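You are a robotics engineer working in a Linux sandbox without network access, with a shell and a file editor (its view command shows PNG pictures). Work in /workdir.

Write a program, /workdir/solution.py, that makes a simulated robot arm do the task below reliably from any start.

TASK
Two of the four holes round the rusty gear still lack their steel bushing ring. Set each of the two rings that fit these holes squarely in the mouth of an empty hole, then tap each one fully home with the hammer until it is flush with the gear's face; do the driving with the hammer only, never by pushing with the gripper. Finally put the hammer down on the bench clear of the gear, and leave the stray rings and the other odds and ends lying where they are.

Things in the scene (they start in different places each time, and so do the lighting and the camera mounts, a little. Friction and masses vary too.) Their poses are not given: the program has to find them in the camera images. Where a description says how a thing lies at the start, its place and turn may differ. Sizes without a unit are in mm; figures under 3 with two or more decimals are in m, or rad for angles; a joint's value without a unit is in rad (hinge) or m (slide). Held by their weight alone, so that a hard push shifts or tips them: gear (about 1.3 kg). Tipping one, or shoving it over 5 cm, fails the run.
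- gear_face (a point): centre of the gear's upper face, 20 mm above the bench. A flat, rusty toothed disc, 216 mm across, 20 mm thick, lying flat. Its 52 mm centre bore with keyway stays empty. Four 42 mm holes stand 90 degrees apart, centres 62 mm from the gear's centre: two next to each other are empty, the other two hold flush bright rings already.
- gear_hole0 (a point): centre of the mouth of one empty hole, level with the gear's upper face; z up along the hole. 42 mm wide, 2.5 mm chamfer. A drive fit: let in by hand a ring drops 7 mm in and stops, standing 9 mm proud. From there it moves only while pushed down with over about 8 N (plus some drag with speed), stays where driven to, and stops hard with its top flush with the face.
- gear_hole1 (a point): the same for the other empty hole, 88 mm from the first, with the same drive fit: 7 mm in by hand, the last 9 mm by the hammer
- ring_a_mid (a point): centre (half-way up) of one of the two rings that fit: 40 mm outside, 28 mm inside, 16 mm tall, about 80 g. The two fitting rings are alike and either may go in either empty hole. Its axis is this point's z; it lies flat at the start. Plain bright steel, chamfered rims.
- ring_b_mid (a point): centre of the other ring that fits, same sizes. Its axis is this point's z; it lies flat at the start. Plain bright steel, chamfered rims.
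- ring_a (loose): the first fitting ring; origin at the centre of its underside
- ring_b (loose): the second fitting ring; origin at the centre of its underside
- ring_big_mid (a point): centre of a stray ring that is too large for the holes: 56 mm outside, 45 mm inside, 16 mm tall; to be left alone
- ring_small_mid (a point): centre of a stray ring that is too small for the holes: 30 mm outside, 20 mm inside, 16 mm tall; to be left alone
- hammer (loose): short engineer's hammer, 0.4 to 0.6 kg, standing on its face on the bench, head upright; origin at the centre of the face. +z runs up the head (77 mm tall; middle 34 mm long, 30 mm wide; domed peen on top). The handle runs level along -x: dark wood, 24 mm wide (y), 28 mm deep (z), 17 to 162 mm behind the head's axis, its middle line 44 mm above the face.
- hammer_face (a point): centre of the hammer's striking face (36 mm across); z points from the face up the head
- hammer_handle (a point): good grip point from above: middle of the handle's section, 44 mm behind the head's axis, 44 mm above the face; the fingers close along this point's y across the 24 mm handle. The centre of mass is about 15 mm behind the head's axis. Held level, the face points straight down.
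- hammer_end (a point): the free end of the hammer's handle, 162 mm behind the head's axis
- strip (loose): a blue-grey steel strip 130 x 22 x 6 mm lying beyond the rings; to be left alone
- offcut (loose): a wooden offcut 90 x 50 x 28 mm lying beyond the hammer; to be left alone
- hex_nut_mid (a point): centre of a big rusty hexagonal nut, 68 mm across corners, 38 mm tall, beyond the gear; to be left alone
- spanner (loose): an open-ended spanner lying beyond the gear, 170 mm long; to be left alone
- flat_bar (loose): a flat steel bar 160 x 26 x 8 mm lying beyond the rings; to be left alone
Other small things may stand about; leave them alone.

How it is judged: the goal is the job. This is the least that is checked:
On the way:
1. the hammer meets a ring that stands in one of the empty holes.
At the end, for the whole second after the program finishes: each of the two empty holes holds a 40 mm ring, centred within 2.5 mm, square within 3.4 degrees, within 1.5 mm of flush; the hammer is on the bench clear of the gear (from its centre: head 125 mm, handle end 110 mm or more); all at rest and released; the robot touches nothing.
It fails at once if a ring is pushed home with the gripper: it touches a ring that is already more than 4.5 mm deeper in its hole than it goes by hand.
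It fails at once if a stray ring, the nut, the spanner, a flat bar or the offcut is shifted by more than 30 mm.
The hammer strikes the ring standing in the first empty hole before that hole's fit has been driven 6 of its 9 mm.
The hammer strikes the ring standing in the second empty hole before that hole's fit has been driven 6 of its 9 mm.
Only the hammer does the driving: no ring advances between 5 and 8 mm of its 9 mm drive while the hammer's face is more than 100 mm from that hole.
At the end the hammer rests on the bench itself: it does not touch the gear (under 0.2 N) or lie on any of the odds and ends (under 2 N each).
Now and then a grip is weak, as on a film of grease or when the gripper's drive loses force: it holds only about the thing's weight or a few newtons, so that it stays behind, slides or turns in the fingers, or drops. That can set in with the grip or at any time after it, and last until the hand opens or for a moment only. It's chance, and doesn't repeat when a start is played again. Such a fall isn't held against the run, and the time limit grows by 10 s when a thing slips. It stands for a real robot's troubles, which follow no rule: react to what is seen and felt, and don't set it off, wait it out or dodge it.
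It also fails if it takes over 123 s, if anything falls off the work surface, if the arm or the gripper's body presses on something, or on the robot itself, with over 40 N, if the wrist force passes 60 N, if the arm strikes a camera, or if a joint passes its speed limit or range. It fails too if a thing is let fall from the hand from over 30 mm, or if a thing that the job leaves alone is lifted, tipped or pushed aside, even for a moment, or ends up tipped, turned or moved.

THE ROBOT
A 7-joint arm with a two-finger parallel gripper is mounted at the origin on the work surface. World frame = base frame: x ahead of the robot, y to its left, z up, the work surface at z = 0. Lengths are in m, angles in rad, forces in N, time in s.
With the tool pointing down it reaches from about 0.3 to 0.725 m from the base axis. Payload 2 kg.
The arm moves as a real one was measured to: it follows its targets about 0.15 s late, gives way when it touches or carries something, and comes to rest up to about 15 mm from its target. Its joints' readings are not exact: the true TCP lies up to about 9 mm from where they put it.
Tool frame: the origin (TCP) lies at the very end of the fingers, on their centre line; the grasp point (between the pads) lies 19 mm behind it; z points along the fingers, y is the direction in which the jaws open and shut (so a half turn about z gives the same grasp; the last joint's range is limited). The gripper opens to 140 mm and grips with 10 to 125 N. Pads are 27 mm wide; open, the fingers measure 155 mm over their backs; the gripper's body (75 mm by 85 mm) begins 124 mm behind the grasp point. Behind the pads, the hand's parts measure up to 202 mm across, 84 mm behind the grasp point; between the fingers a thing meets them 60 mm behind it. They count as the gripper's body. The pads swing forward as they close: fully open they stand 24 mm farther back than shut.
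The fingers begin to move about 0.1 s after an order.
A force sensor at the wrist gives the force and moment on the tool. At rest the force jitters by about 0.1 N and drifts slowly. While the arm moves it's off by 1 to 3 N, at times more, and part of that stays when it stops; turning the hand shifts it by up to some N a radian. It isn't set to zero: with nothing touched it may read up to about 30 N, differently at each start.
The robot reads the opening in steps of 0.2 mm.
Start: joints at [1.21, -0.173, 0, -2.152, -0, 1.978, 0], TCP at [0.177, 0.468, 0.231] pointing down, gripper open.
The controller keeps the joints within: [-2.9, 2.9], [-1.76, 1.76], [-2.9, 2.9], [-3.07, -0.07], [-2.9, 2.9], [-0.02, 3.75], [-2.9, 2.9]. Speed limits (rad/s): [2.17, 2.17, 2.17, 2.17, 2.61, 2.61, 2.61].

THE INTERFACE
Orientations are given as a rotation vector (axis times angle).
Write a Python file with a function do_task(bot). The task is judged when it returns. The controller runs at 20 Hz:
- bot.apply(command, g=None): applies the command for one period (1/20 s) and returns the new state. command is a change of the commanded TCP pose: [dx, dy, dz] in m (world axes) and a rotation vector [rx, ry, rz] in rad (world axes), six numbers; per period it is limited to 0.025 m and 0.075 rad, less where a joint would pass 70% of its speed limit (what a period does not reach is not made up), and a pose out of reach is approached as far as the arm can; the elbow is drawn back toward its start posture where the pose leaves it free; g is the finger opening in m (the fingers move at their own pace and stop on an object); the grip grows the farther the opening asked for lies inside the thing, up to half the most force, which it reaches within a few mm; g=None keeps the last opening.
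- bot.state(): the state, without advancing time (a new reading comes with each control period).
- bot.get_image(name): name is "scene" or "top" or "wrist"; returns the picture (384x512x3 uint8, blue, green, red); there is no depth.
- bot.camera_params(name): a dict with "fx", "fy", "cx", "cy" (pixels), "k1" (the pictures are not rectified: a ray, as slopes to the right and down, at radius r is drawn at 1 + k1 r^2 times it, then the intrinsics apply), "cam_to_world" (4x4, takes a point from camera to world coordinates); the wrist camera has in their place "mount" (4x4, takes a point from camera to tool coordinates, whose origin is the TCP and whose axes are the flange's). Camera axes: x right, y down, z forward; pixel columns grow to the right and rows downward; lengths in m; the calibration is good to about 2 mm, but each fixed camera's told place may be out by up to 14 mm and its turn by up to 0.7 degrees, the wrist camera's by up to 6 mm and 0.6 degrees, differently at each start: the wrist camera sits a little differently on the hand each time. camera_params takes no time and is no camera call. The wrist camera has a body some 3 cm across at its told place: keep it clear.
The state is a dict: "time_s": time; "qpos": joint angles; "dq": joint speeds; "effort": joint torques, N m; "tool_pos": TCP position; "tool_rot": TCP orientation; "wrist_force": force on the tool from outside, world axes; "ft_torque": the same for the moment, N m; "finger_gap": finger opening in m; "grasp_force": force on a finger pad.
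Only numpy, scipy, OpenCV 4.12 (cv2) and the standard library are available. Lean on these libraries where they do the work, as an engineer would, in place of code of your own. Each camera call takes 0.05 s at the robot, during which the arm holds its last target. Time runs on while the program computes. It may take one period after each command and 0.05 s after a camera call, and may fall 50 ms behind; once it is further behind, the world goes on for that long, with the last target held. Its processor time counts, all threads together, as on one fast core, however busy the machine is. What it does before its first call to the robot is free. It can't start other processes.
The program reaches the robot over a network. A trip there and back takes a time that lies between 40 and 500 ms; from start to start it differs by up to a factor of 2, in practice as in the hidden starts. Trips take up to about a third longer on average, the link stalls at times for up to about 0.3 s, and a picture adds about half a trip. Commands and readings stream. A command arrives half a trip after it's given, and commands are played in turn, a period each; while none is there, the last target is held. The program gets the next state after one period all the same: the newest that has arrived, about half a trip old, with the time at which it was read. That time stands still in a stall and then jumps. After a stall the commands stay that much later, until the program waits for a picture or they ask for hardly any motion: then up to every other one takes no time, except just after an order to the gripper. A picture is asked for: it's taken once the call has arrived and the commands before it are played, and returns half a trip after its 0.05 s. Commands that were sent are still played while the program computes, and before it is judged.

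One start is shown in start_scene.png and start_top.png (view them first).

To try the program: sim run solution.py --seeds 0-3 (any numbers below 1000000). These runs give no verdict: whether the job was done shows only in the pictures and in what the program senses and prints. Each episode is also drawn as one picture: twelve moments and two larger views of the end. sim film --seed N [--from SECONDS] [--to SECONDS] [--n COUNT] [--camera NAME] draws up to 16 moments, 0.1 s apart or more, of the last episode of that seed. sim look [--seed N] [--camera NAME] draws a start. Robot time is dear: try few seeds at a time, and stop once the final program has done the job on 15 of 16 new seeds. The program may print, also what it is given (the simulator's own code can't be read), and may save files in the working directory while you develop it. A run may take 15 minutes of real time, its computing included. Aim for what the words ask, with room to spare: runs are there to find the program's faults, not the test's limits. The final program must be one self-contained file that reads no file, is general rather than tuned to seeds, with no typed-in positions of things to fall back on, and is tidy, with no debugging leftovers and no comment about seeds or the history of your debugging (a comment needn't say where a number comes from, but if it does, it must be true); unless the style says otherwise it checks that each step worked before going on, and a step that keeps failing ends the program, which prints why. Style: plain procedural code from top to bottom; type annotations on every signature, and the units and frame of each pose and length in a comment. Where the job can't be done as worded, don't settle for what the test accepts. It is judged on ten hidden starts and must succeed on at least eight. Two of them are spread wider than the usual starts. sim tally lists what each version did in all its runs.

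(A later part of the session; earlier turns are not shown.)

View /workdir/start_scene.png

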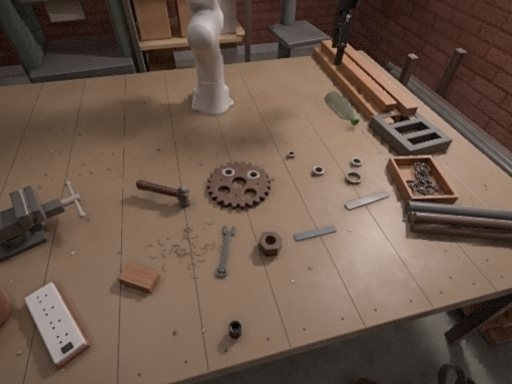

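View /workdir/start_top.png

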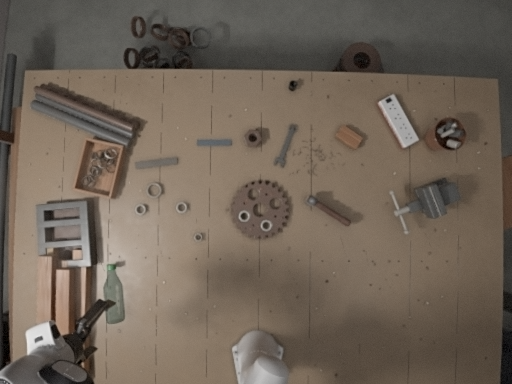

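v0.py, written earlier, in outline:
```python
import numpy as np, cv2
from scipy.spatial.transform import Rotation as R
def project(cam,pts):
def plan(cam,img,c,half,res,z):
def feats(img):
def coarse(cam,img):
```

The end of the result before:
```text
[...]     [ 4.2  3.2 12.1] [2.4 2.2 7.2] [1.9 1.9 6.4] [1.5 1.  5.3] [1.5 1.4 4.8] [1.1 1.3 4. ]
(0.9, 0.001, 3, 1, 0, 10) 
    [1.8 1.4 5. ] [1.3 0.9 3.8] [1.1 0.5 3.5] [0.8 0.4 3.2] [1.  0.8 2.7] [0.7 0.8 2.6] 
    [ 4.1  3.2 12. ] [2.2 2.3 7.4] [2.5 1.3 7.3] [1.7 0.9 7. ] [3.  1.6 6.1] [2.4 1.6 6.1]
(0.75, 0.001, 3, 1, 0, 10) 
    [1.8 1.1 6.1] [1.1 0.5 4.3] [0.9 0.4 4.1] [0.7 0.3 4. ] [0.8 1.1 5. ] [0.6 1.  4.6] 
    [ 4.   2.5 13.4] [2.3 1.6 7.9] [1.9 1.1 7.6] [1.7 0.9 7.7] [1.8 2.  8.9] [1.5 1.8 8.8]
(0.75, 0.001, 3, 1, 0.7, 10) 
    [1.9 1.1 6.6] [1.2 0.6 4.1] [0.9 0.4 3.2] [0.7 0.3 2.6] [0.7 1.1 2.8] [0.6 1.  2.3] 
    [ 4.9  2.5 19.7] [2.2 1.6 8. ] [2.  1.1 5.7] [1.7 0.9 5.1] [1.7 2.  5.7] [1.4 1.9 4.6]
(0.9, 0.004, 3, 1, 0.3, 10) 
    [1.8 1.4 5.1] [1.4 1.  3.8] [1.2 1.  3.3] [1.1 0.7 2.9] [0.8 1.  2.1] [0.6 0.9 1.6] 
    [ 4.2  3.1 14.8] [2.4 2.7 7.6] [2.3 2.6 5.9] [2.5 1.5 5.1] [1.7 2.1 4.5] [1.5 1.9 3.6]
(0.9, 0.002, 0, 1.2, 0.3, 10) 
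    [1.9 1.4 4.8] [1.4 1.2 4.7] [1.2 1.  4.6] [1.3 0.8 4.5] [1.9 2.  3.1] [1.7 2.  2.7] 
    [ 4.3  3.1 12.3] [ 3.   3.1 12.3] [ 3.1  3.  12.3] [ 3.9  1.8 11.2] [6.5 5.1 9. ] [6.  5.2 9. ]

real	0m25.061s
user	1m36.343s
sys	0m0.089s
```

```bash
cd /workdir; cat > t1.py <<'E'
import pickle
from v0 import *
c,l,p=pickle.load(open('d/ex2_322517.pkl','rb'));c1,_,p1=pickle.load(open('d/ex1.pkl','rb'))
print([x[3] for x in p]);print(c['top']['cam_to_world'])
def view(s):
    T=np.eye(4);T[:3,:3]=R.from_rotvec(s['tool_rot']).as_matrix();T[:3,3]=s['tool_pos'];return dict(c['wrist'],cam_to_world=T@c['wrist']['mount'])
o=[]
for i in (5,7):
    m,g=plan(view(p[i][2]),p[i][1],(.605,-.075),(.135,.135),.00035,.02);o.append(m)
tool=dict(c['wrist'],cam_to_world=c['wrist']['mount']);f=[]
for im,gap,zz in ((p[1][1],.14,-.024),(p1[2][1],.14,-.024),(p[3][1],.06,-.003)):
    z=cv2.resize(im[180:290,110:450],None,fx=4.5,fy=4.5,interpolation=cv2.INTER_CUBIC)
    for s in(-1,1):
        pts=np.array([[-.0135,s*(gap/2+.0075),zz-.05],[-.0135,s*(gap/2+.0075),zz],[-.0135,s*gap/2,zz],[.0135,s*gap/2,zz],[.0135,s*gap/2,zz-.05]])
        cv2.polylines(z,[((project(tool,pts)+.5-[110,180])*4.5).astype(np.int32)],False,(0,255,0))
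    f.append(z)
cv2.imwrite('m.png',np.hstack(o));cv2.imwrite('m2.png',np.vstack(f))
E
python t1.py
```

View /workdir/m.png

View /workdir/m2.png

```text
['top', 'start', 'ring', 'ringlow', 'gear', 'gear', 'gear', 'gear', 'f40', 'touch', 'hammer']
[[ 1.15768374e-03 -9.97284401e-01  7.36375159e-02  5.19606476e-01]
 [-9.99459013e-01  1.26644447e-03  3.28645356e-02 -8.49512925e-03]
 [-3.28685465e-02 -7.36357257e-02 -9.96743417e-01  1.19833431e+00]
 [ 0.00000000e+00  0.00000000e+00  0.00000000e+00  1.00000000e+00]]
```

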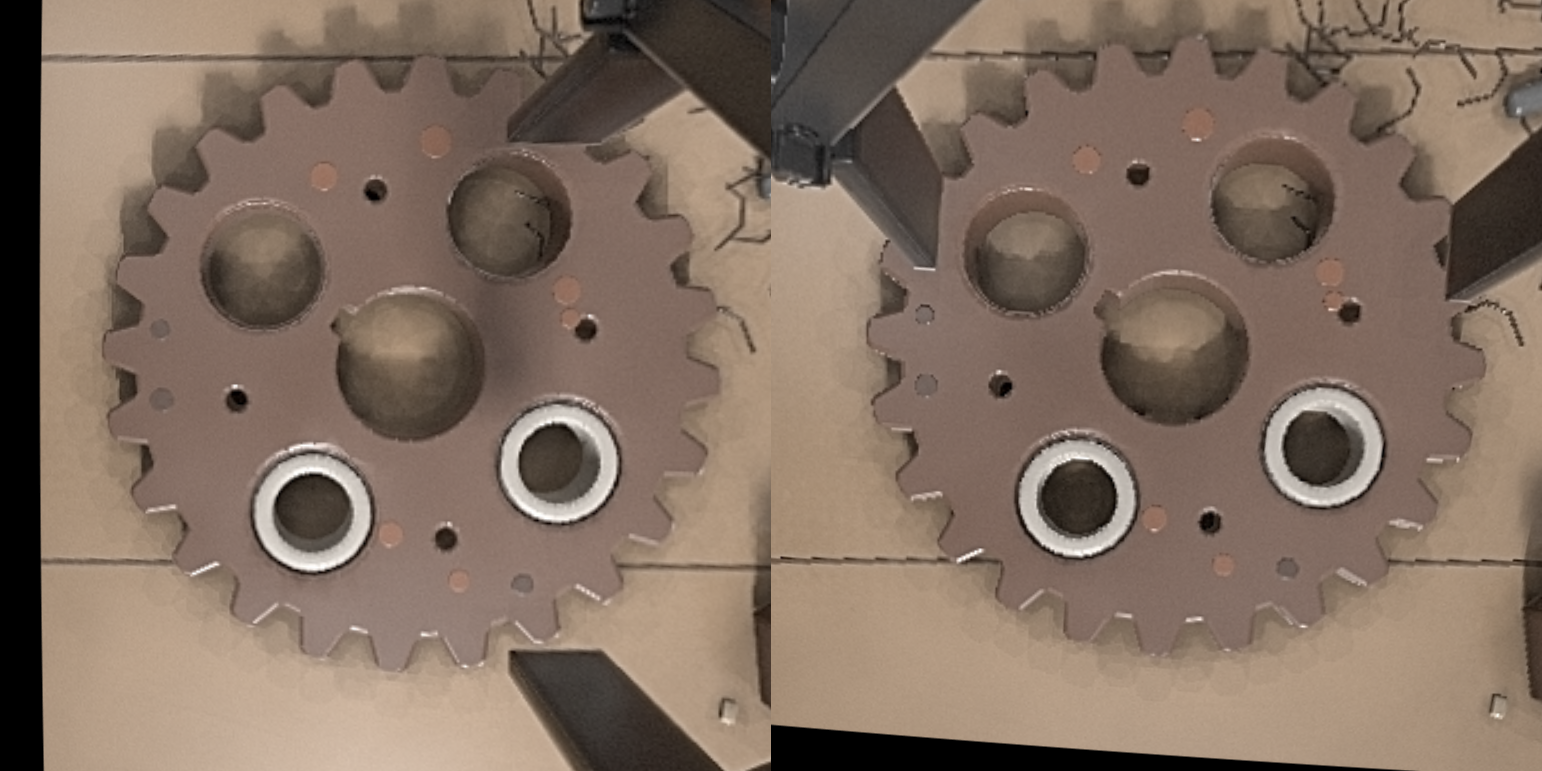

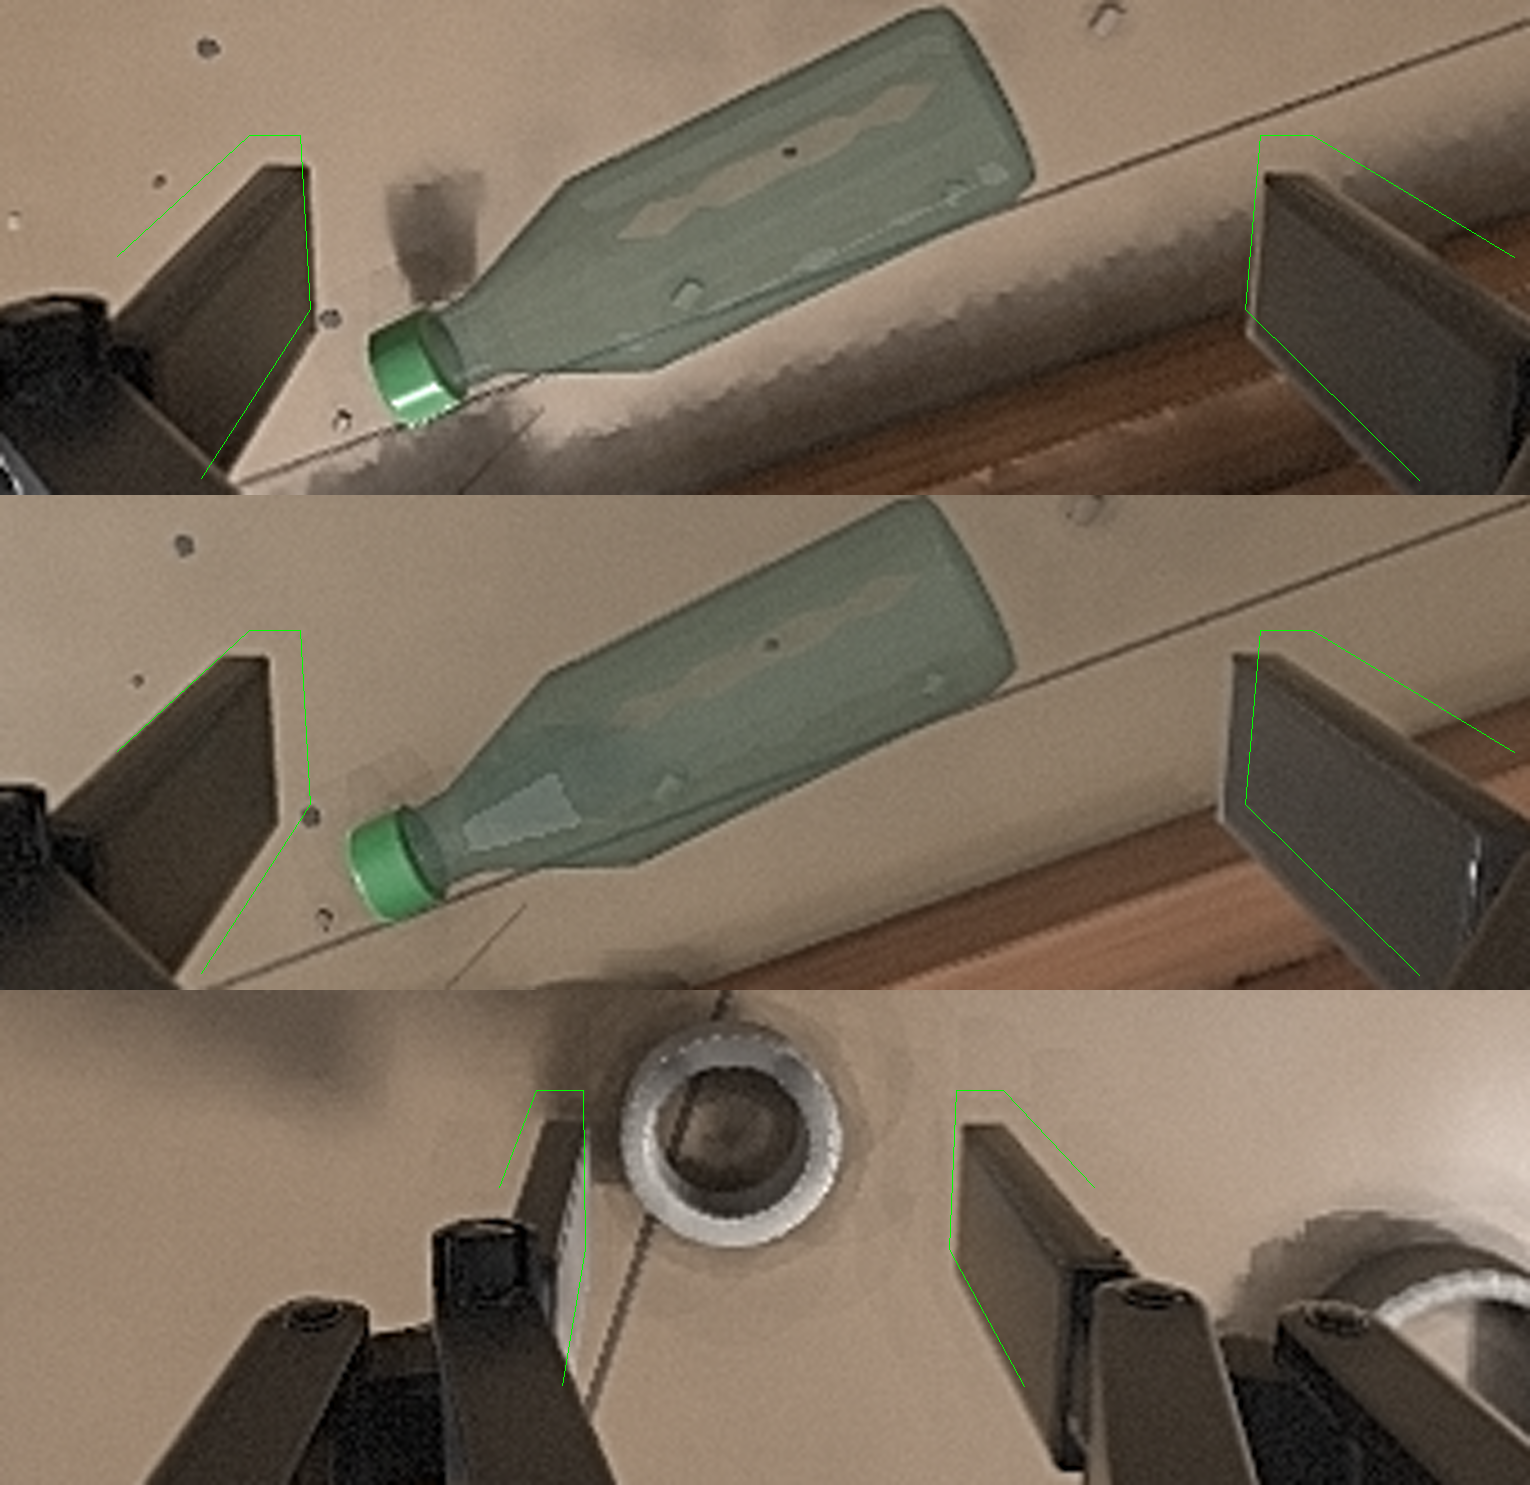

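```bash
cd /workdir; cat > p_head.py <<'E'
"""Set two bushing rings in the gear's empty holes and tap them home with the hammer.

Units are m, rad, N and s. "World" is the base frame as the joint readings put it; everything
that needs accuracy is measured with the wrist camera close to where it is used, so the
readings' own error drops out. A hand pose is [x, y, z, yaw, pitch, roll]: the TCP in the world,
and the turn away from "fingers straight down, tool x along world x".
"""
from dataclasses import dataclass, field
from typing import Any, Callable, Optional

import cv2
import numpy as np
from scipy import ndimage
from scipy.optimize import minimize
from scipy.spatial.transform import Rotation

Array = np.ndarray

# Things (m).
GEAR_RADIUS, GEAR_HEIGHT, HOLE_CIRCLE = 0.108, 0.020, 0.062
RING_HEIGHT, RING_PROUD = 0.016, 0.009
RING_SIZES = ((0.020, 0.014), (0.028, 0.0225), (0.015, 0.010))  # outer, inner radius; first fits
HANDLE_HEIGHT, HANDLE_LENGTH = 0.044, 0.162  # above the face; behind the head's axis

# Hand (m).
OPEN, RING_OPENING, RING_GRIP, HAMMER_OPENING, HAMMER_GRIP = 0.140, 0.058, 0.032, 0.060, 0.010
TCP_FROM_FLANGE, GRASP_FROM_TCP = 0.2439, 0.019
REACH = 0.715  # from the base axis
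YAW_RANGE = 2.5  # rad either side of the TCP's azimuth that the last joint allows

# Arm: modified Denavit-Hartenberg rows (a m, d m, alpha rad), the last one up to the flange.
LINKS = ((0, 0.333, 0), (0, 0, -np.pi / 2), (0, 0.316, np.pi / 2), (0.0825, 0, np.pi / 2),
         (-0.0825, 0.384, -np.pi / 2), (0, 0, np.pi / 2), (0.088, 0.107, np.pi / 2))
JOINT_STEP = 0.6 * 0.05 * np.array([2.17] * 4 + [2.61] * 3)  # rad per period
# How the arm yields, fitted to recorded moves: a spring at the flange (N/m, N m/rad), a spring
# in each joint (N m/rad), and each joint's dry friction and steady load (N m).
FLANGE_SPRING = np.diag([840.0] * 3 + [13.3] * 3)
JOINT_SPRING = np.diag([44.5, 33.4, 55.7, 27.8, 39.0, 27.8, 11.1])
JOINT_FRICTION = np.array([0.85, 1.73, 0.78, 0.89, 0.96, 0.89, 0.36])
JOINT_LOAD = np.array([-0.72, -1.34, -0.33, 0.35, 0.05, 0.17, -0.05])
PERIOD = 0.05  # s
ALL_AXES, LEVEL_AXES = np.ones(6), np.array([1.0, 1, 0, 1, 1, 1])

# Picture channels, and the weights that turn them into a contrast of about 1.
RUST, STEEL, LIGHT = 0, 1, 2
IS_RUSTY, IS_STEEL, IS_BRIGHT = np.array([12.0, 0, 0]), np.array([0, 6.0, 0]), np.array([0, 0, 1.5])


class Fault(Exception):
    """A step did not work; the message says why."""


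@dataclass
class Rig:
    """The robot, and what the program keeps about it."""
    bot: Any
    wrist: dict  # wrist camera parameters
    pose: Array  # wanted hand pose
    sent_pos: Array  # commanded TCP position, m, world
    sent_rot: Rotation  # commanded TCP orientation, world
    lag: int = 12  # periods until a command shows in the readings
    opening: float = OPEN  # ordered finger opening, m
    weight: float = 0.0  # of the thing carried, N
    weight_arm: float = 0.0  # its centre of mass along tool x, m
    bench: float = 0.0  # height of the bench, m, world
    slip: Array = field(default_factory=lambda: np.zeros(7))  # each joint's way of sliding, -1..1
    trim: Array = field(default_factory=lambda: np.zeros(6))  # summed pose error, m and rad, world


@dataclass
class View:
    """A picture as rust, steel and light channels, with the camera that took it."""
    channels: Array
    camera: dict
    place: Array  # 4x4, camera to the frame in which things are looked for


@dataclass
class Edges:
    """Points on a thing's outline, in the thing's frame."""
    points: Array  # m
    normals: Array  # unit vectors, pointing out
    weights: Array  # how each channel should be higher inside than outside
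E
cat > p_vis.py <<'E'


# ---------------------------------------------------------------- pictures

def heading(angle: float) -> Array:
    """Level unit vector at an angle (rad) from x."""
    return np.array([np.cos(angle), np.sin(angle), 0.0])


def channels_of(image: Array) -> Array:
    """Log colour ratios, which shadows hardly change, and log brightness; the bench is near 0."""
    blue, green, red = cv2.split(np.log(cv2.GaussianBlur(image.astype(np.float32), None, 0.6) + 4))
    channels = cv2.merge([red - 2 * green + blue, blue - red, green])
    return channels - np.median(channels[:240:6, ::6].reshape(-1, 3), axis=0)


def project(view: View, points: Array) -> Array:
    """Pixels of points (m, in the view's frame)."""
    camera = view.camera
    local = (points - view.place[:3, 3]) @ view.place[:3, :3]
    slopes = local[..., :2] / local[..., 2:]
    slopes = slopes * (1 + camera["k1"] * (slopes ** 2).sum(-1, keepdims=True))
    return slopes * [camera["fx"], camera["fy"]] + [camera["cx"], camera["cy"]]


def sample(view: View, points: Array) -> Array:
    """Channels seen at a 2-D array of points (m, in the view's frame)."""
    pixels = project(view, points).astype(np.float32)
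    return cv2.remap(view.channels, pixels, None, cv2.INTER_LINEAR, borderMode=cv2.BORDER_REPLICATE)


def level_grid(centre: Array, half_x: float, half_y: float, pitch: float) -> Array:
    """Points a pitch apart on the level plane round centre (all m); rows run along y."""
    xs, ys = (pitch * np.arange(-round(h / pitch), round(h / pitch) + 1) for h in (half_x, half_y))
    return centre + np.stack(np.broadcast_arrays(xs[None], ys[:, None], 0.0), -1)


def distance(points: Array, centre: Array) -> Array:
    """Level distance (m) of points from a centre."""
    return np.hypot(points[..., 0] - centre[0], points[..., 1] - centre[1])


def stand_out(image: Array, inside: Array, around: Array) -> Array:
    """At each place, the image's mean over one mask less its mean over another."""
    kernel = inside / inside.sum() - around / around.sum()
    return cv2.filter2D(np.float32(image), -1, np.float32(kernel), borderType=cv2.BORDER_REPLICATE)


def peak(score: Array) -> tuple:
    """Index of the highest score."""
    return np.unravel_index(score.argmax(), score.shape)


def circle_edges(centre: Array, radius: float, weight: Array, count: int) -> Edges:
    """A level circle; centre and radius in m, in the thing's frame."""
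    normals = np.array([heading(a) for a in np.arange(count) * 2 * np.pi / count])
    return Edges(centre + radius * normals, normals, np.tile(weight, (count, 1)))


def line_edges(start: Any, end: Any, normal: Any, weight: Array, count: int) -> Edges:
    """A straight edge; start and end in m, in the thing's frame."""
    return Edges(np.linspace(start, end, count), np.tile(normal, (count, 1)),
                 np.tile(weight, (count, 1)))


def joined(parts: list[Edges]) -> Edges:
    """Several outlines as one."""
    return Edges(np.vstack([p.points for p in parts]), np.vstack([p.normals for p in parts]),
                 np.vstack([p.weights for p in parts]))


def ring_edges(centre: Array, size: tuple[float, float]) -> Edges:
    """Both rims of a ring's top; centre in m in the thing's frame, size as in RING_SIZES."""
    weight = IS_BRIGHT + IS_STEEL / 2
    return joined([circle_edges(centre, size[0] - 0.0004, weight, 40),
                   circle_edges(centre, size[1] + 0.0002, -weight, 28)])


def hole_centre(gear: Array, hole: int) -> Array:
    """Mouth (m) of a hole of the gear at [x, y, z of its face, yaw]; 0 and 1 start empty."""
    return gear[:3] + HOLE_CIRCLE * heading(gear[3] + hole * np.pi / 2)


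def gear_edges() -> Edges:
    """The gear's 24 teeth, two fitted rings and four dark bolt holes, about its face's centre."""
    parts = [ring_edges(hole_centre(np.zeros(4), hole), RING_SIZES[0]) for hole in (2, 3)]
    for angle in np.pi / 4 + np.arange(4) * np.pi / 2:
        parts.append(circle_edges(HOLE_CIRCLE * heading(angle), 0.004, -IS_BRIGHT, 12))
    for angle in np.arange(24) * np.pi / 12:
        out, gap = heading(angle), heading(angle + np.pi / 24)
        across = heading(angle + np.pi / 2)
        parts.append(line_edges(GEAR_RADIUS * out - 0.002 * across,
                                GEAR_RADIUS * out + 0.002 * across, out, IS_RUSTY, 3))
        parts.append(line_edges(0.096 * gap, 0.096 * gap, gap, IS_RUSTY, 1))
        for side in (across, -across):
            parts.append(line_edges(0.100 * out + 0.0072 * side, 0.105 * out + 0.005 * side,
                                    0.4 * out + 0.92 * side, IS_RUSTY, 2))
    return joined(parts)


def hammer_edges() -> Edges:
    """The hammer's outline from above, in its own frame."""
    wood, z = IS_RUSTY - IS_BRIGHT / 2, HANDLE_HEIGHT
    parts = [line_edges((-HANDLE_LENGTH, -0.005, z), (-HANDLE_LENGTH, 0.005, z), (-1, 0, 0), wood, 12),
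             line_edges((-0.017, -0.008, 0.058), (-0.017, 0.008, 0.058), (-1, 0, 0), IS_STEEL, 12),
             line_edges((0.017, -0.010, 0.058), (0.017, 0.010, 0.058), (1, 0, 0), IS_STEEL, 8)]
    for side in (-1, 1):
        parts += [line_edges((-0.150, side * 0.012, z), (-0.025, side * 0.012, z), (0, side, 0), wood, 25),
                  line_edges((-0.012, side * 0.015, 0.055), (0.012, side * 0.015, 0.055),
                             (0, side, 0), IS_STEEL, 6)]
    return joined(parts)


def finger_edges() -> Edges:
    """The outline of the fully open fingertips, in the tool frame."""
    parts, x, z = [], 0.0135, -0.024
    for side in (-1, 1):
        inner, outer = side * 0.070, side * 0.077
        parts += [line_edges((-x + 0.002, inner, z), (x - 0.003, inner, z), (0, -side, 0), -IS_BRIGHT, 16),
                  line_edges((-x, inner + side * 0.001, z), (-x, outer - side * 0.001, z),
                             (-1, 0, 0), -IS_BRIGHT, 8),
                  line_edges((-x, outer, z - 0.003), (-x, outer, z - 0.030),
                             (-0.8, 0.6 * side, 0), -IS_BRIGHT, 8)]
    return joined(parts)


def match(view: View, edges: Edges, origin: Array, turn: Array, width: float) -> float:
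    """How well (-1..1) an outline shows at origin (m) and turn (3x3), width (m) to either side."""
    points = edges.points + np.array([-width, width])[:, None, None] * edges.normals
    inside, outside = sample(view, points @ turn.T + origin)
    return float(np.tanh(((inside - outside) * edges.weights).sum(-1)).mean())


def refine(score: Callable[[Array, float], float], start: Array, steps: Any,
           widths: tuple = (0.0025, 0.001)) -> tuple[Array, float]:
    """Climb score(parameters, width) from start, coarse to fine; returns parameters and score."""
    best, simplex = np.array(start, float), np.vstack([np.zeros(len(start)), np.eye(len(start))])
    for width in widths:
        unit = np.array(steps) * width / widths[0]
        result = minimize(lambda u: -score(best + u * unit, width), simplex[0], method="Nelder-Mead",
                          options={"initial_simplex": simplex, "xatol": 0.04, "fatol": 1.0})
        best = best + result.x * unit
    return best, -result.fun


def yawed(angle: float) -> Array:
    """3x3 turn about z (rad)."""
    return cv2.Rodrigues(np.array([0.0, 0.0, angle]))[0]


def calibrate_mount(camera: dict, channels: Array) -> Array:
    """The wrist camera's true mount (4x4, camera to tool), from where it sees the open fingers."""
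    view, edges = View(channels, camera, camera["mount"]), finger_edges()

    def score(p: Array, width: float) -> float:
        return match(view, edges, p[:3], yawed(p[3]), width)

    shifts = level_grid(np.zeros(3), 0.009, 0.009, 0.003).reshape(-1, 3)
    start = max((np.r_[s, 0] for s in shifts), key=lambda p: score(p, 0.003))
    found, quality = refine(score, start, (0.002, 0.002, 0.004, 0.01))
    if quality < 0.3 or np.linalg.norm(found[:3]) > 0.016:
        raise Fault("the wrist camera does not show the fingertips where they should be")
    shift = np.eye(4)
    shift[:3, :3], shift[:3, 3] = yawed(found[3]), found[:3]
    return np.linalg.inv(shift) @ camera["mount"]


def spot_gear(view: View, grid: Array, pitch: float) -> Array:
    """Rough centre (m, world) of the gear on a level grid of that pitch (m)."""
    radius = distance(level_grid(np.zeros(3), 0.126, 0.126, pitch), np.zeros(2))
    rust = np.clip(sample(view, grid)[..., RUST], 0, 0.08)
    score = stand_out(rust, radius < 0.102, (radius > 0.11) & (radius < 0.126))
    score[distance(grid, np.zeros(2)) > REACH + 0.07] = 0
    return grid[peak(score)]


def ring_response(view: View, grid: Array, pitch: float, size: tuple[float, float]) -> Array:
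    """How much each point of a level grid of that pitch (m) looks like the centre of such a ring."""
    seen = sample(view, grid)
    radius = distance(level_grid(np.zeros(3), size[0] + 0.008, size[0] + 0.008, pitch), np.zeros(2))
    template = np.exp(-((radius - np.mean(size)) / 0.004) ** 2)
    return stand_out(seen @ (IS_BRIGHT + IS_STEEL), template, (1 - template) * (radius < size[0] + 0.008))


def fit_gear(view: View, guess: Array) -> Array:
    """The gear's [x, y, z of its face, yaw] (m, rad, world), from a guess good to some mm."""
    edges = gear_edges()
    gear, quality = refine(lambda p, w: match(view, edges, p[:3], yawed(p[3]), w), guess,
                           (0.002, 0.002, 0.005, 0.02), (0.004, 0.002, 0.001))
    if quality < 0.35:
        raise Fault("the gear's outline does not show in the wrist picture")
    return gear


def find_gear(view: View, near: Array) -> Array:
    """The gear's [x, y, z of its face, yaw] (m, rad, world) while it holds just two rings."""
    grid = level_grid(near, 0.17, 0.17, 0.002)
    centre = spot_gear(view, grid, 0.002)
    rings = ndimage.maximum_filter(ring_response(view, grid, 0.002, RING_SIZES[0]), 9)
    yaws = np.radians(np.arange(0, 360, 2))
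    spots = np.array([[hole_centre(np.r_[centre, yaw], hole) for hole in (2, 3)] for yaw in yaws])
    cells = np.clip(np.rint((spots - grid[0, 0]) / 0.002).astype(int), 0, len(grid) - 1)
    votes = ndimage.gaussian_filter1d(rings[cells[..., 1], cells[..., 0]].sum(1), 3, mode="wrap")
    edges = gear_edges()
    starts = [np.r_[point, yaws[votes.argmax()] + turn] for turn in (-0.07, 0, 0.07)
              for point in level_grid(centre, 0.008, 0.008, 0.004).reshape(-1, 3)]
    return fit_gear(view, max(starts, key=lambda p: match(view, edges, p[:3], yawed(p[3]), 0.004)))


def fit_ring(view: View, top: Array, size: tuple[float, float]) -> tuple[Array, float]:
    """Centre (m, view's frame) of a ring's top near top and at its height, and how well it shows."""
    edges = ring_edges(np.zeros(3), size)
    found, quality = refine(lambda p, w: match(view, edges, np.r_[p, top[2]], np.eye(3), w),
                            top[:2], (0.002, 0.002), (0.003, 0.0015))
    return np.r_[found, top[2]], quality


def spot_rings(view: View, grid: Array, pitch: float, allowed: Array, count: int) -> list[Array]:
    """The likeliest centres (m, world) of fitting rings on the allowed part of a level grid."""
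    score, spots = ring_response(view, grid, pitch, RING_SIZES[0]) * allowed, []
    for _ in range(count):
        spots.append(grid[peak(score)])
        score[distance(grid, spots[-1]) < 0.03] = 0
    return spots


def fitting_rings(view: View, spots: list[Array], least: float) -> list[Array]:
    """Top centres (m, world) of the spots that show a ring of the fitting size, best first."""
    rings = []
    for spot in spots:
        top, quality = fit_ring(view, spot, RING_SIZES[0])
        if quality > least and all(quality > fit_ring(view, top, s)[1] for s in RING_SIZES[1:]):
            rings.append((quality, top))
    return [top for _, top in sorted(rings, key=lambda ring: -ring[0])]


def spot_hammer(view: View, grid: Array, pitch: float, allowed: Array, yaws: Array) -> Array:
    """Rough [x, y, yaw] (m, rad, world) of the hammer on the allowed part of a level grid."""
    seen = sample(view, grid)
    wood = np.clip(seen[..., RUST], 0, 0.12) * (seen[..., LIGHT] < 0) * allowed
    steel = np.clip(seen[..., STEEL], 0, 0.3) * allowed
    patch, best = level_grid(np.zeros(3), 0.125, 0.125, pitch), (-np.inf, np.zeros(3))
    for yaw in yaws:
        along, across = patch @ heading(yaw) - 0.072, np.abs(patch @ heading(yaw + np.pi / 2))
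        handle = (along < -0.017) & (along > -HANDLE_LENGTH) & (across < 0.013)
        head = (np.abs(along) < 0.017) & (across < 0.016)
        around = (along < 0.04) & (along > -0.19) & (across < 0.035) & ~handle & ~head
        score = 8 * stand_out(wood, handle, around) + stand_out(steel, head, handle | around)
        if score.max() > best[0]:
            best = score.max(), np.r_[(grid[peak(score)] + 0.072 * heading(yaw))[:2], yaw]
    return best[1]
E
cat > t2.py <<'E'
exec(open('p_head.py').read()+open('p_vis.py').read())
import pickle,time
np.set_printoptions(precision=4,suppress=True,linewidth=150)
c,l,p=pickle.load(open('d/ex2_322517.pkl','rb'));c1,_,p1=pickle.load(open('d/ex1.pkl','rb'))
cam=c['wrist']
for P,I in((p,(1,2,4,5,6,7,10)),(p1,(2,3,10,11))):
  for i in I:
    t=time.time();m=calibrate_mount(cam,channels_of(P[i][1]));print(i,m[:3,3]*1e3,m[0,0],time.time()-t)
m=calibrate_mount(cam,(channels_of(p[1][1])+channels_of(p[4][1]))/2);print(m[:3,3])
def view(x):
    s=x[2];T=np.eye(4);T[:3,:3]=Rotation.from_rotvec(s['tool_rot']).as_matrix();T[:3,3]=s['tool_pos'];return View(channels_of(x[1]),cam,T@m)
o=[]
for i in (4,5,6,7):
    v=view(p[i]);t=time.time();g=find_gear(v,np.array([.61,-.075,.02]));print(g,match(v,gear_edges(),g[:3],yawed(g[3]),.001),time.time()-t)
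    im=cv2.resize(p[i][1],None,fx=2.5,fy=2.5,interpolation=cv2.INTER_CUBIC)
    for q in project(v,gear_edges().points@yawed(g[3]).T+g[:3]):cv2.circle(im,((q+.5)*2.5).astype(int),1,(0,255,0),-1)
    o.append(im[40:800,280:1060])
cv2.imwrite('m.png',np.hstack(o[1:3]))
for i in (2,3):
    v=view(p[i]);g=level_grid(np.array([.61,.2,.016]),.1,.1,.002);t=time.time();sp=spot_rings(v,g,.002,1,3)
    for s in sp:print(s,[round(fit_ring(v,s,z)[1],2) for z in RING_SIZES])
    print(fitting_rings(v,sp,.3),time.time()-t)
for cc,x in((c,p[0]),(c1,p1[0])):
    v=View(channels_of(x[1]),cc['top'],cc['top']['cam_to_world']);t=time.time()
    g=level_grid(np.array([.45,0,.02]),.45,.75,.003);G=spot_gear(v,g,.003);al=(distance(g,G)>.12)&(abs(distance(g,[0,0])-.52)<.25)
    sp=spot_rings(v,g,.003,al,8)
    for s in sp:print(s,[round(fit_ring(v,s,z)[1],2) for z in RING_SIZES])
    print(G,time.time()-t)
    g=level_grid(np.array([.45,0,.045]),.45,.75,.005);al=(distance(g,G)>.115)&(abs(distance(g,[0,0])-.52)<.3)
    print(spot_hammer(v,g,.005,al,np.radians(np.arange(0,360,12))),time.time()-t)
E
python t2.py
```

View /workdir/m.png

```text
1 [ -75.2955   16.3208 -227.1169] -0.00845526789925281 0.021030902862548828
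2 [ -74.6323   15.0387 -227.283 ] 0.004582333029594641 0.016594648361206055
4 [ -74.4122   16.4681 -222.4479] -0.0046584558629048775 0.013889551162719727
5 [ -74.3228   17.3343 -223.5346] -0.009238161824444764 0.014867067337036133
6 [ -74.2975   17.2954 -223.5039] -0.00896355707863042 0.01338505744934082
7 [ -75.7349   15.9838 -227.034 ] -0.0035634181426042774 0.014268636703491211
10 [ -74.2691   17.8613 -222.6063] -0.012712246508845688 0.013300180435180664
2 [ -72.4243   11.4269 -221.0979] 0.0010979958889851765 0.015616655349731445
3 [ -72.5779   11.3499 -221.7557] 0.0007449203136150551 0.012830257415771484
10 [ -72.6169   11.0477 -221.4811] -0.001468169756744384 0.01781010627746582
11 [ -72.603    11.1628 -221.8359] 0.0008999072346001184 0.014614105224609375
[-0.0744  0.0174 -0.2229]
[ 0.6087 -0.0845  0.0229  3.7386] 0.6081177133309614 0.03820514678955078
[ 0.6082 -0.0838  0.0213  3.7421] 0.6614969386393541 0.037410736083984375
[ 0.6102 -0.084   0.0228  3.7423] 0.6669518533963273 0.039053916931152344
[ 0.6099 -0.0819  0.0212  3.7349] 0.6339317954933297 0.0359959602355957
[0.614 0.192 0.016] [np.float64(0.92), np.float64(0.17), np.float64(0.31)]
[0.71  0.278 0.016] [np.float64(0.17), np.float64(0.08), np.float64(0.06)]
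[0.6   0.164 0.016] [np.float64(0.11), np.float64(0.07), np.float64(0.12)]
[array([0.6149, 0.1918, 0.016 ])] 0.05102133750915527
[0.614 0.194 0.016] [np.float64(0.81), np.float64(0.19), np.float64(0.25)]
[0.71  0.28  0.016] [np.float64(0.23), np.float64(0.12), np.float64(0.28)]
[0.646 0.19  0.016] [np.float64(0.21), np.float64(0.14), np.float64(0.12)]
[array([0.615 , 0.1945, 0.016 ])] 0.04895305633544922
[0.366 0.282 0.02 ] [np.float64(0.35), np.float64(0.09), np.float64(0.06)]
[0.618 0.201 0.02 ] [np.float64(0.32), np.float64(0.06), np.float64(0.06)]
[0.066 0.681 0.02 ] [np.float64(0.12), np.float64(0.07), np.float64(0.08)]
[0.321 0.651 0.02 ] [np.float64(0.1), np.float64(0.08), np.float64(0.11)]
[0.096 0.669 0.02 ] [np.float64(0.14), np.float64(0.15), np.float64(0.1)]
[0.03  0.675 0.02 ] [np.float64(0.11), np.float64(0.06), np.float64(0.18)]
[0.441 0.258 0.02 ] [np.float64(0.12), np.float64(0.07), np.float64(0.29)]
[0.363 0.252 0.02 ] [np.float64(0.12), np.float64(0.04), np.float64(0.07)]
[ 0.612 -0.075  0.02 ] 0.11872410774230957
[ 0.662 -0.255  0.   ] 0.2635536193847656
[0.504 0.384 0.02 ] [np.float64(0.3), np.float64(0.06), np.float64(0.06)]
[0.357 0.321 0.02 ] [np.float64(0.34), np.float64(0.07), np.float64(0.08)]
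[0.078 0.66  0.02 ] [np.float64(0.18), np.float64(0.1), np.float64(0.13)]
[0.057 0.615 0.02 ] [np.float64(0.12), np.float64(0.11), np.float64(0.11)]
[0.111 0.633 0.02 ] [np.float64(0.13), np.float64(0.07), np.float64(0.08)]
[0.108 0.576 0.02 ] [np.float64(0.11), np.float64(0.08), np.float64(0.11)]
[0.081 0.597 0.02 ] [np.float64(0.12), np.float64(0.04), np.float64(0.09)]
[0.039 0.672 0.02 ] [np.float64(0.11), np.float64(0.11), np.float64(0.15)]
[0.636 0.045 0.02 ] 0.11938953399658203
[ 0.4828 -0.2785  4.3982] 0.2634763717651367
```

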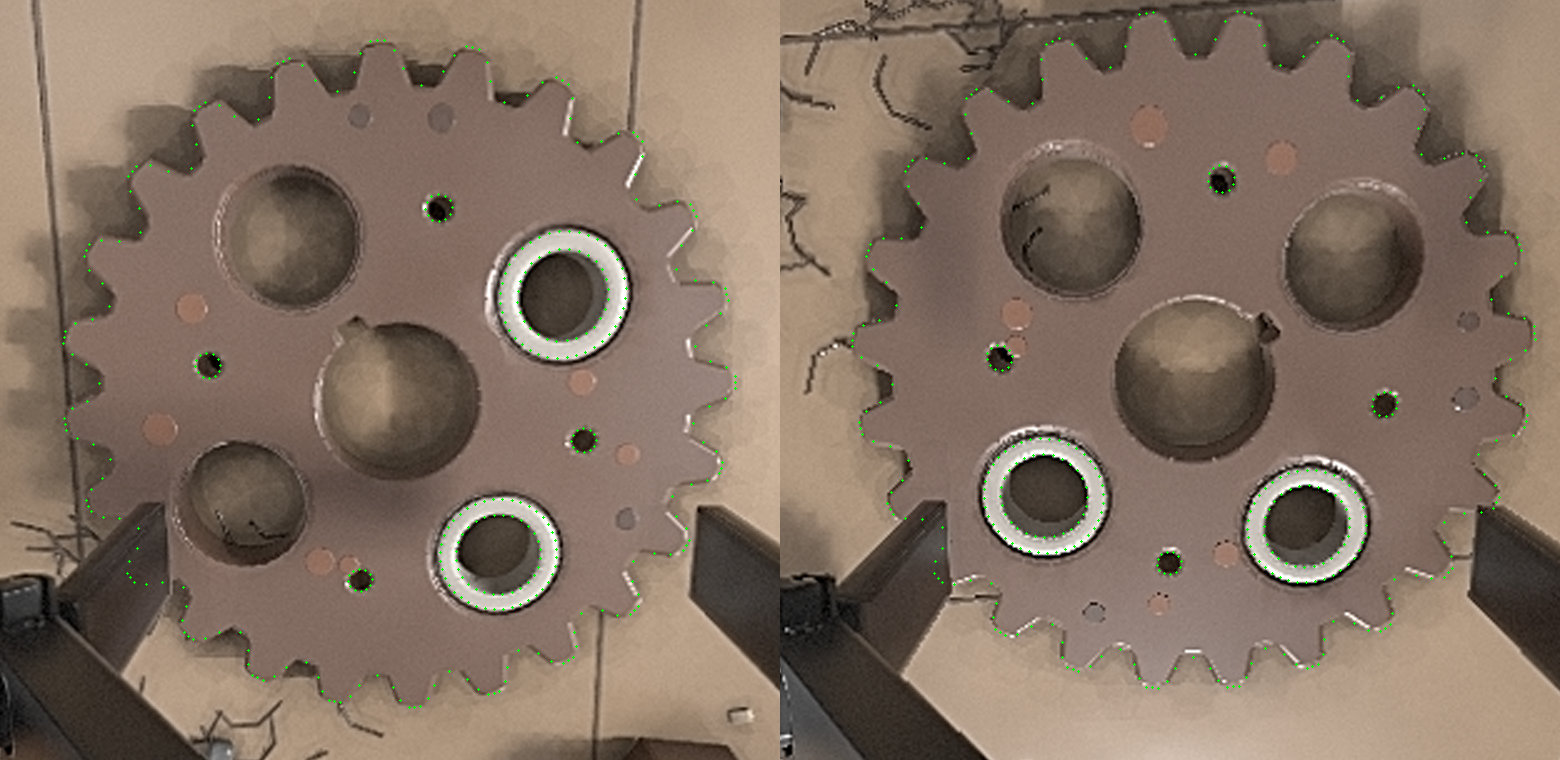

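```bash
cd /workdir; cat > t3.py <<'E'
exec(open('p_head.py').read()+open('p_vis.py').read())
import pickle,time
np.set_printoptions(precision=2,suppress=True,linewidth=150)
c,l,p=pickle.load(open('d/ex2_322517.pkl','rb'));c1,_,p1=pickle.load(open('d/ex1.pkl','rb'))
cam=c['wrist'];o=[]
for P,I in((p,(1,2,4,5,6,7,10)),(p1,(2,3,10,11))):
  for i in I:
    ch=channels_of(P[i][1]);m=calibrate_mount(cam,ch);v=View(ch,cam,m);print(i,m[:3,3]*1e3,m[0,0],match(v,finger_edges(),np.zeros(3),np.eye(3),.001))
    im=cv2.resize(P[i][1],None,fx=4,fy=4,interpolation=cv2.INTER_CUBIC)
    for q in project(v,finger_edges().points):cv2.circle(im,((q+.5)*4).astype(int),1,(0,255,0),-1)
    o.append(np.hstack([im[820:1180,520:760],im[820:1180,1480:1760]]))
o.append(o[0]*0)
cv2.imwrite('m.png',np.vstack([np.hstack(o[i:i+3]) for i in (0,3,6,9)]))
E
python t3.py
```

View /workdir/m.png

```text
1 [ -75.3    16.32 -227.12] -0.00845526789925281 0.6011220897004979
2 [ -74.63   15.04 -227.28] 0.004582333029594641 0.657650094803409
4 [ -74.41   16.47 -222.45] -0.0046584558629048775 0.7147183204726246
5 [ -74.32   17.33 -223.53] -0.009238161824444764 0.7320998768286645
6 [ -74.3   17.3 -223.5] -0.00896355707863042 0.7890081778319665
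7 [ -75.73   15.98 -227.03] -0.0035634181426042774 0.49988605029748556
10 [ -74.27   17.86 -222.61] -0.012712246508845688 0.7364184611295485
2 [ -72.42   11.43 -221.1 ] 0.0010979958889851765 0.7764608232067411
3 [ -72.58   11.35 -221.76] 0.0007449203136150551 0.7852975388957681
10 [ -72.62   11.05 -221.48] -0.001468169756744384 0.6705294570807199
11 [ -72.6    11.16 -221.84] 0.0008999072346001184 0.771590956109935
```

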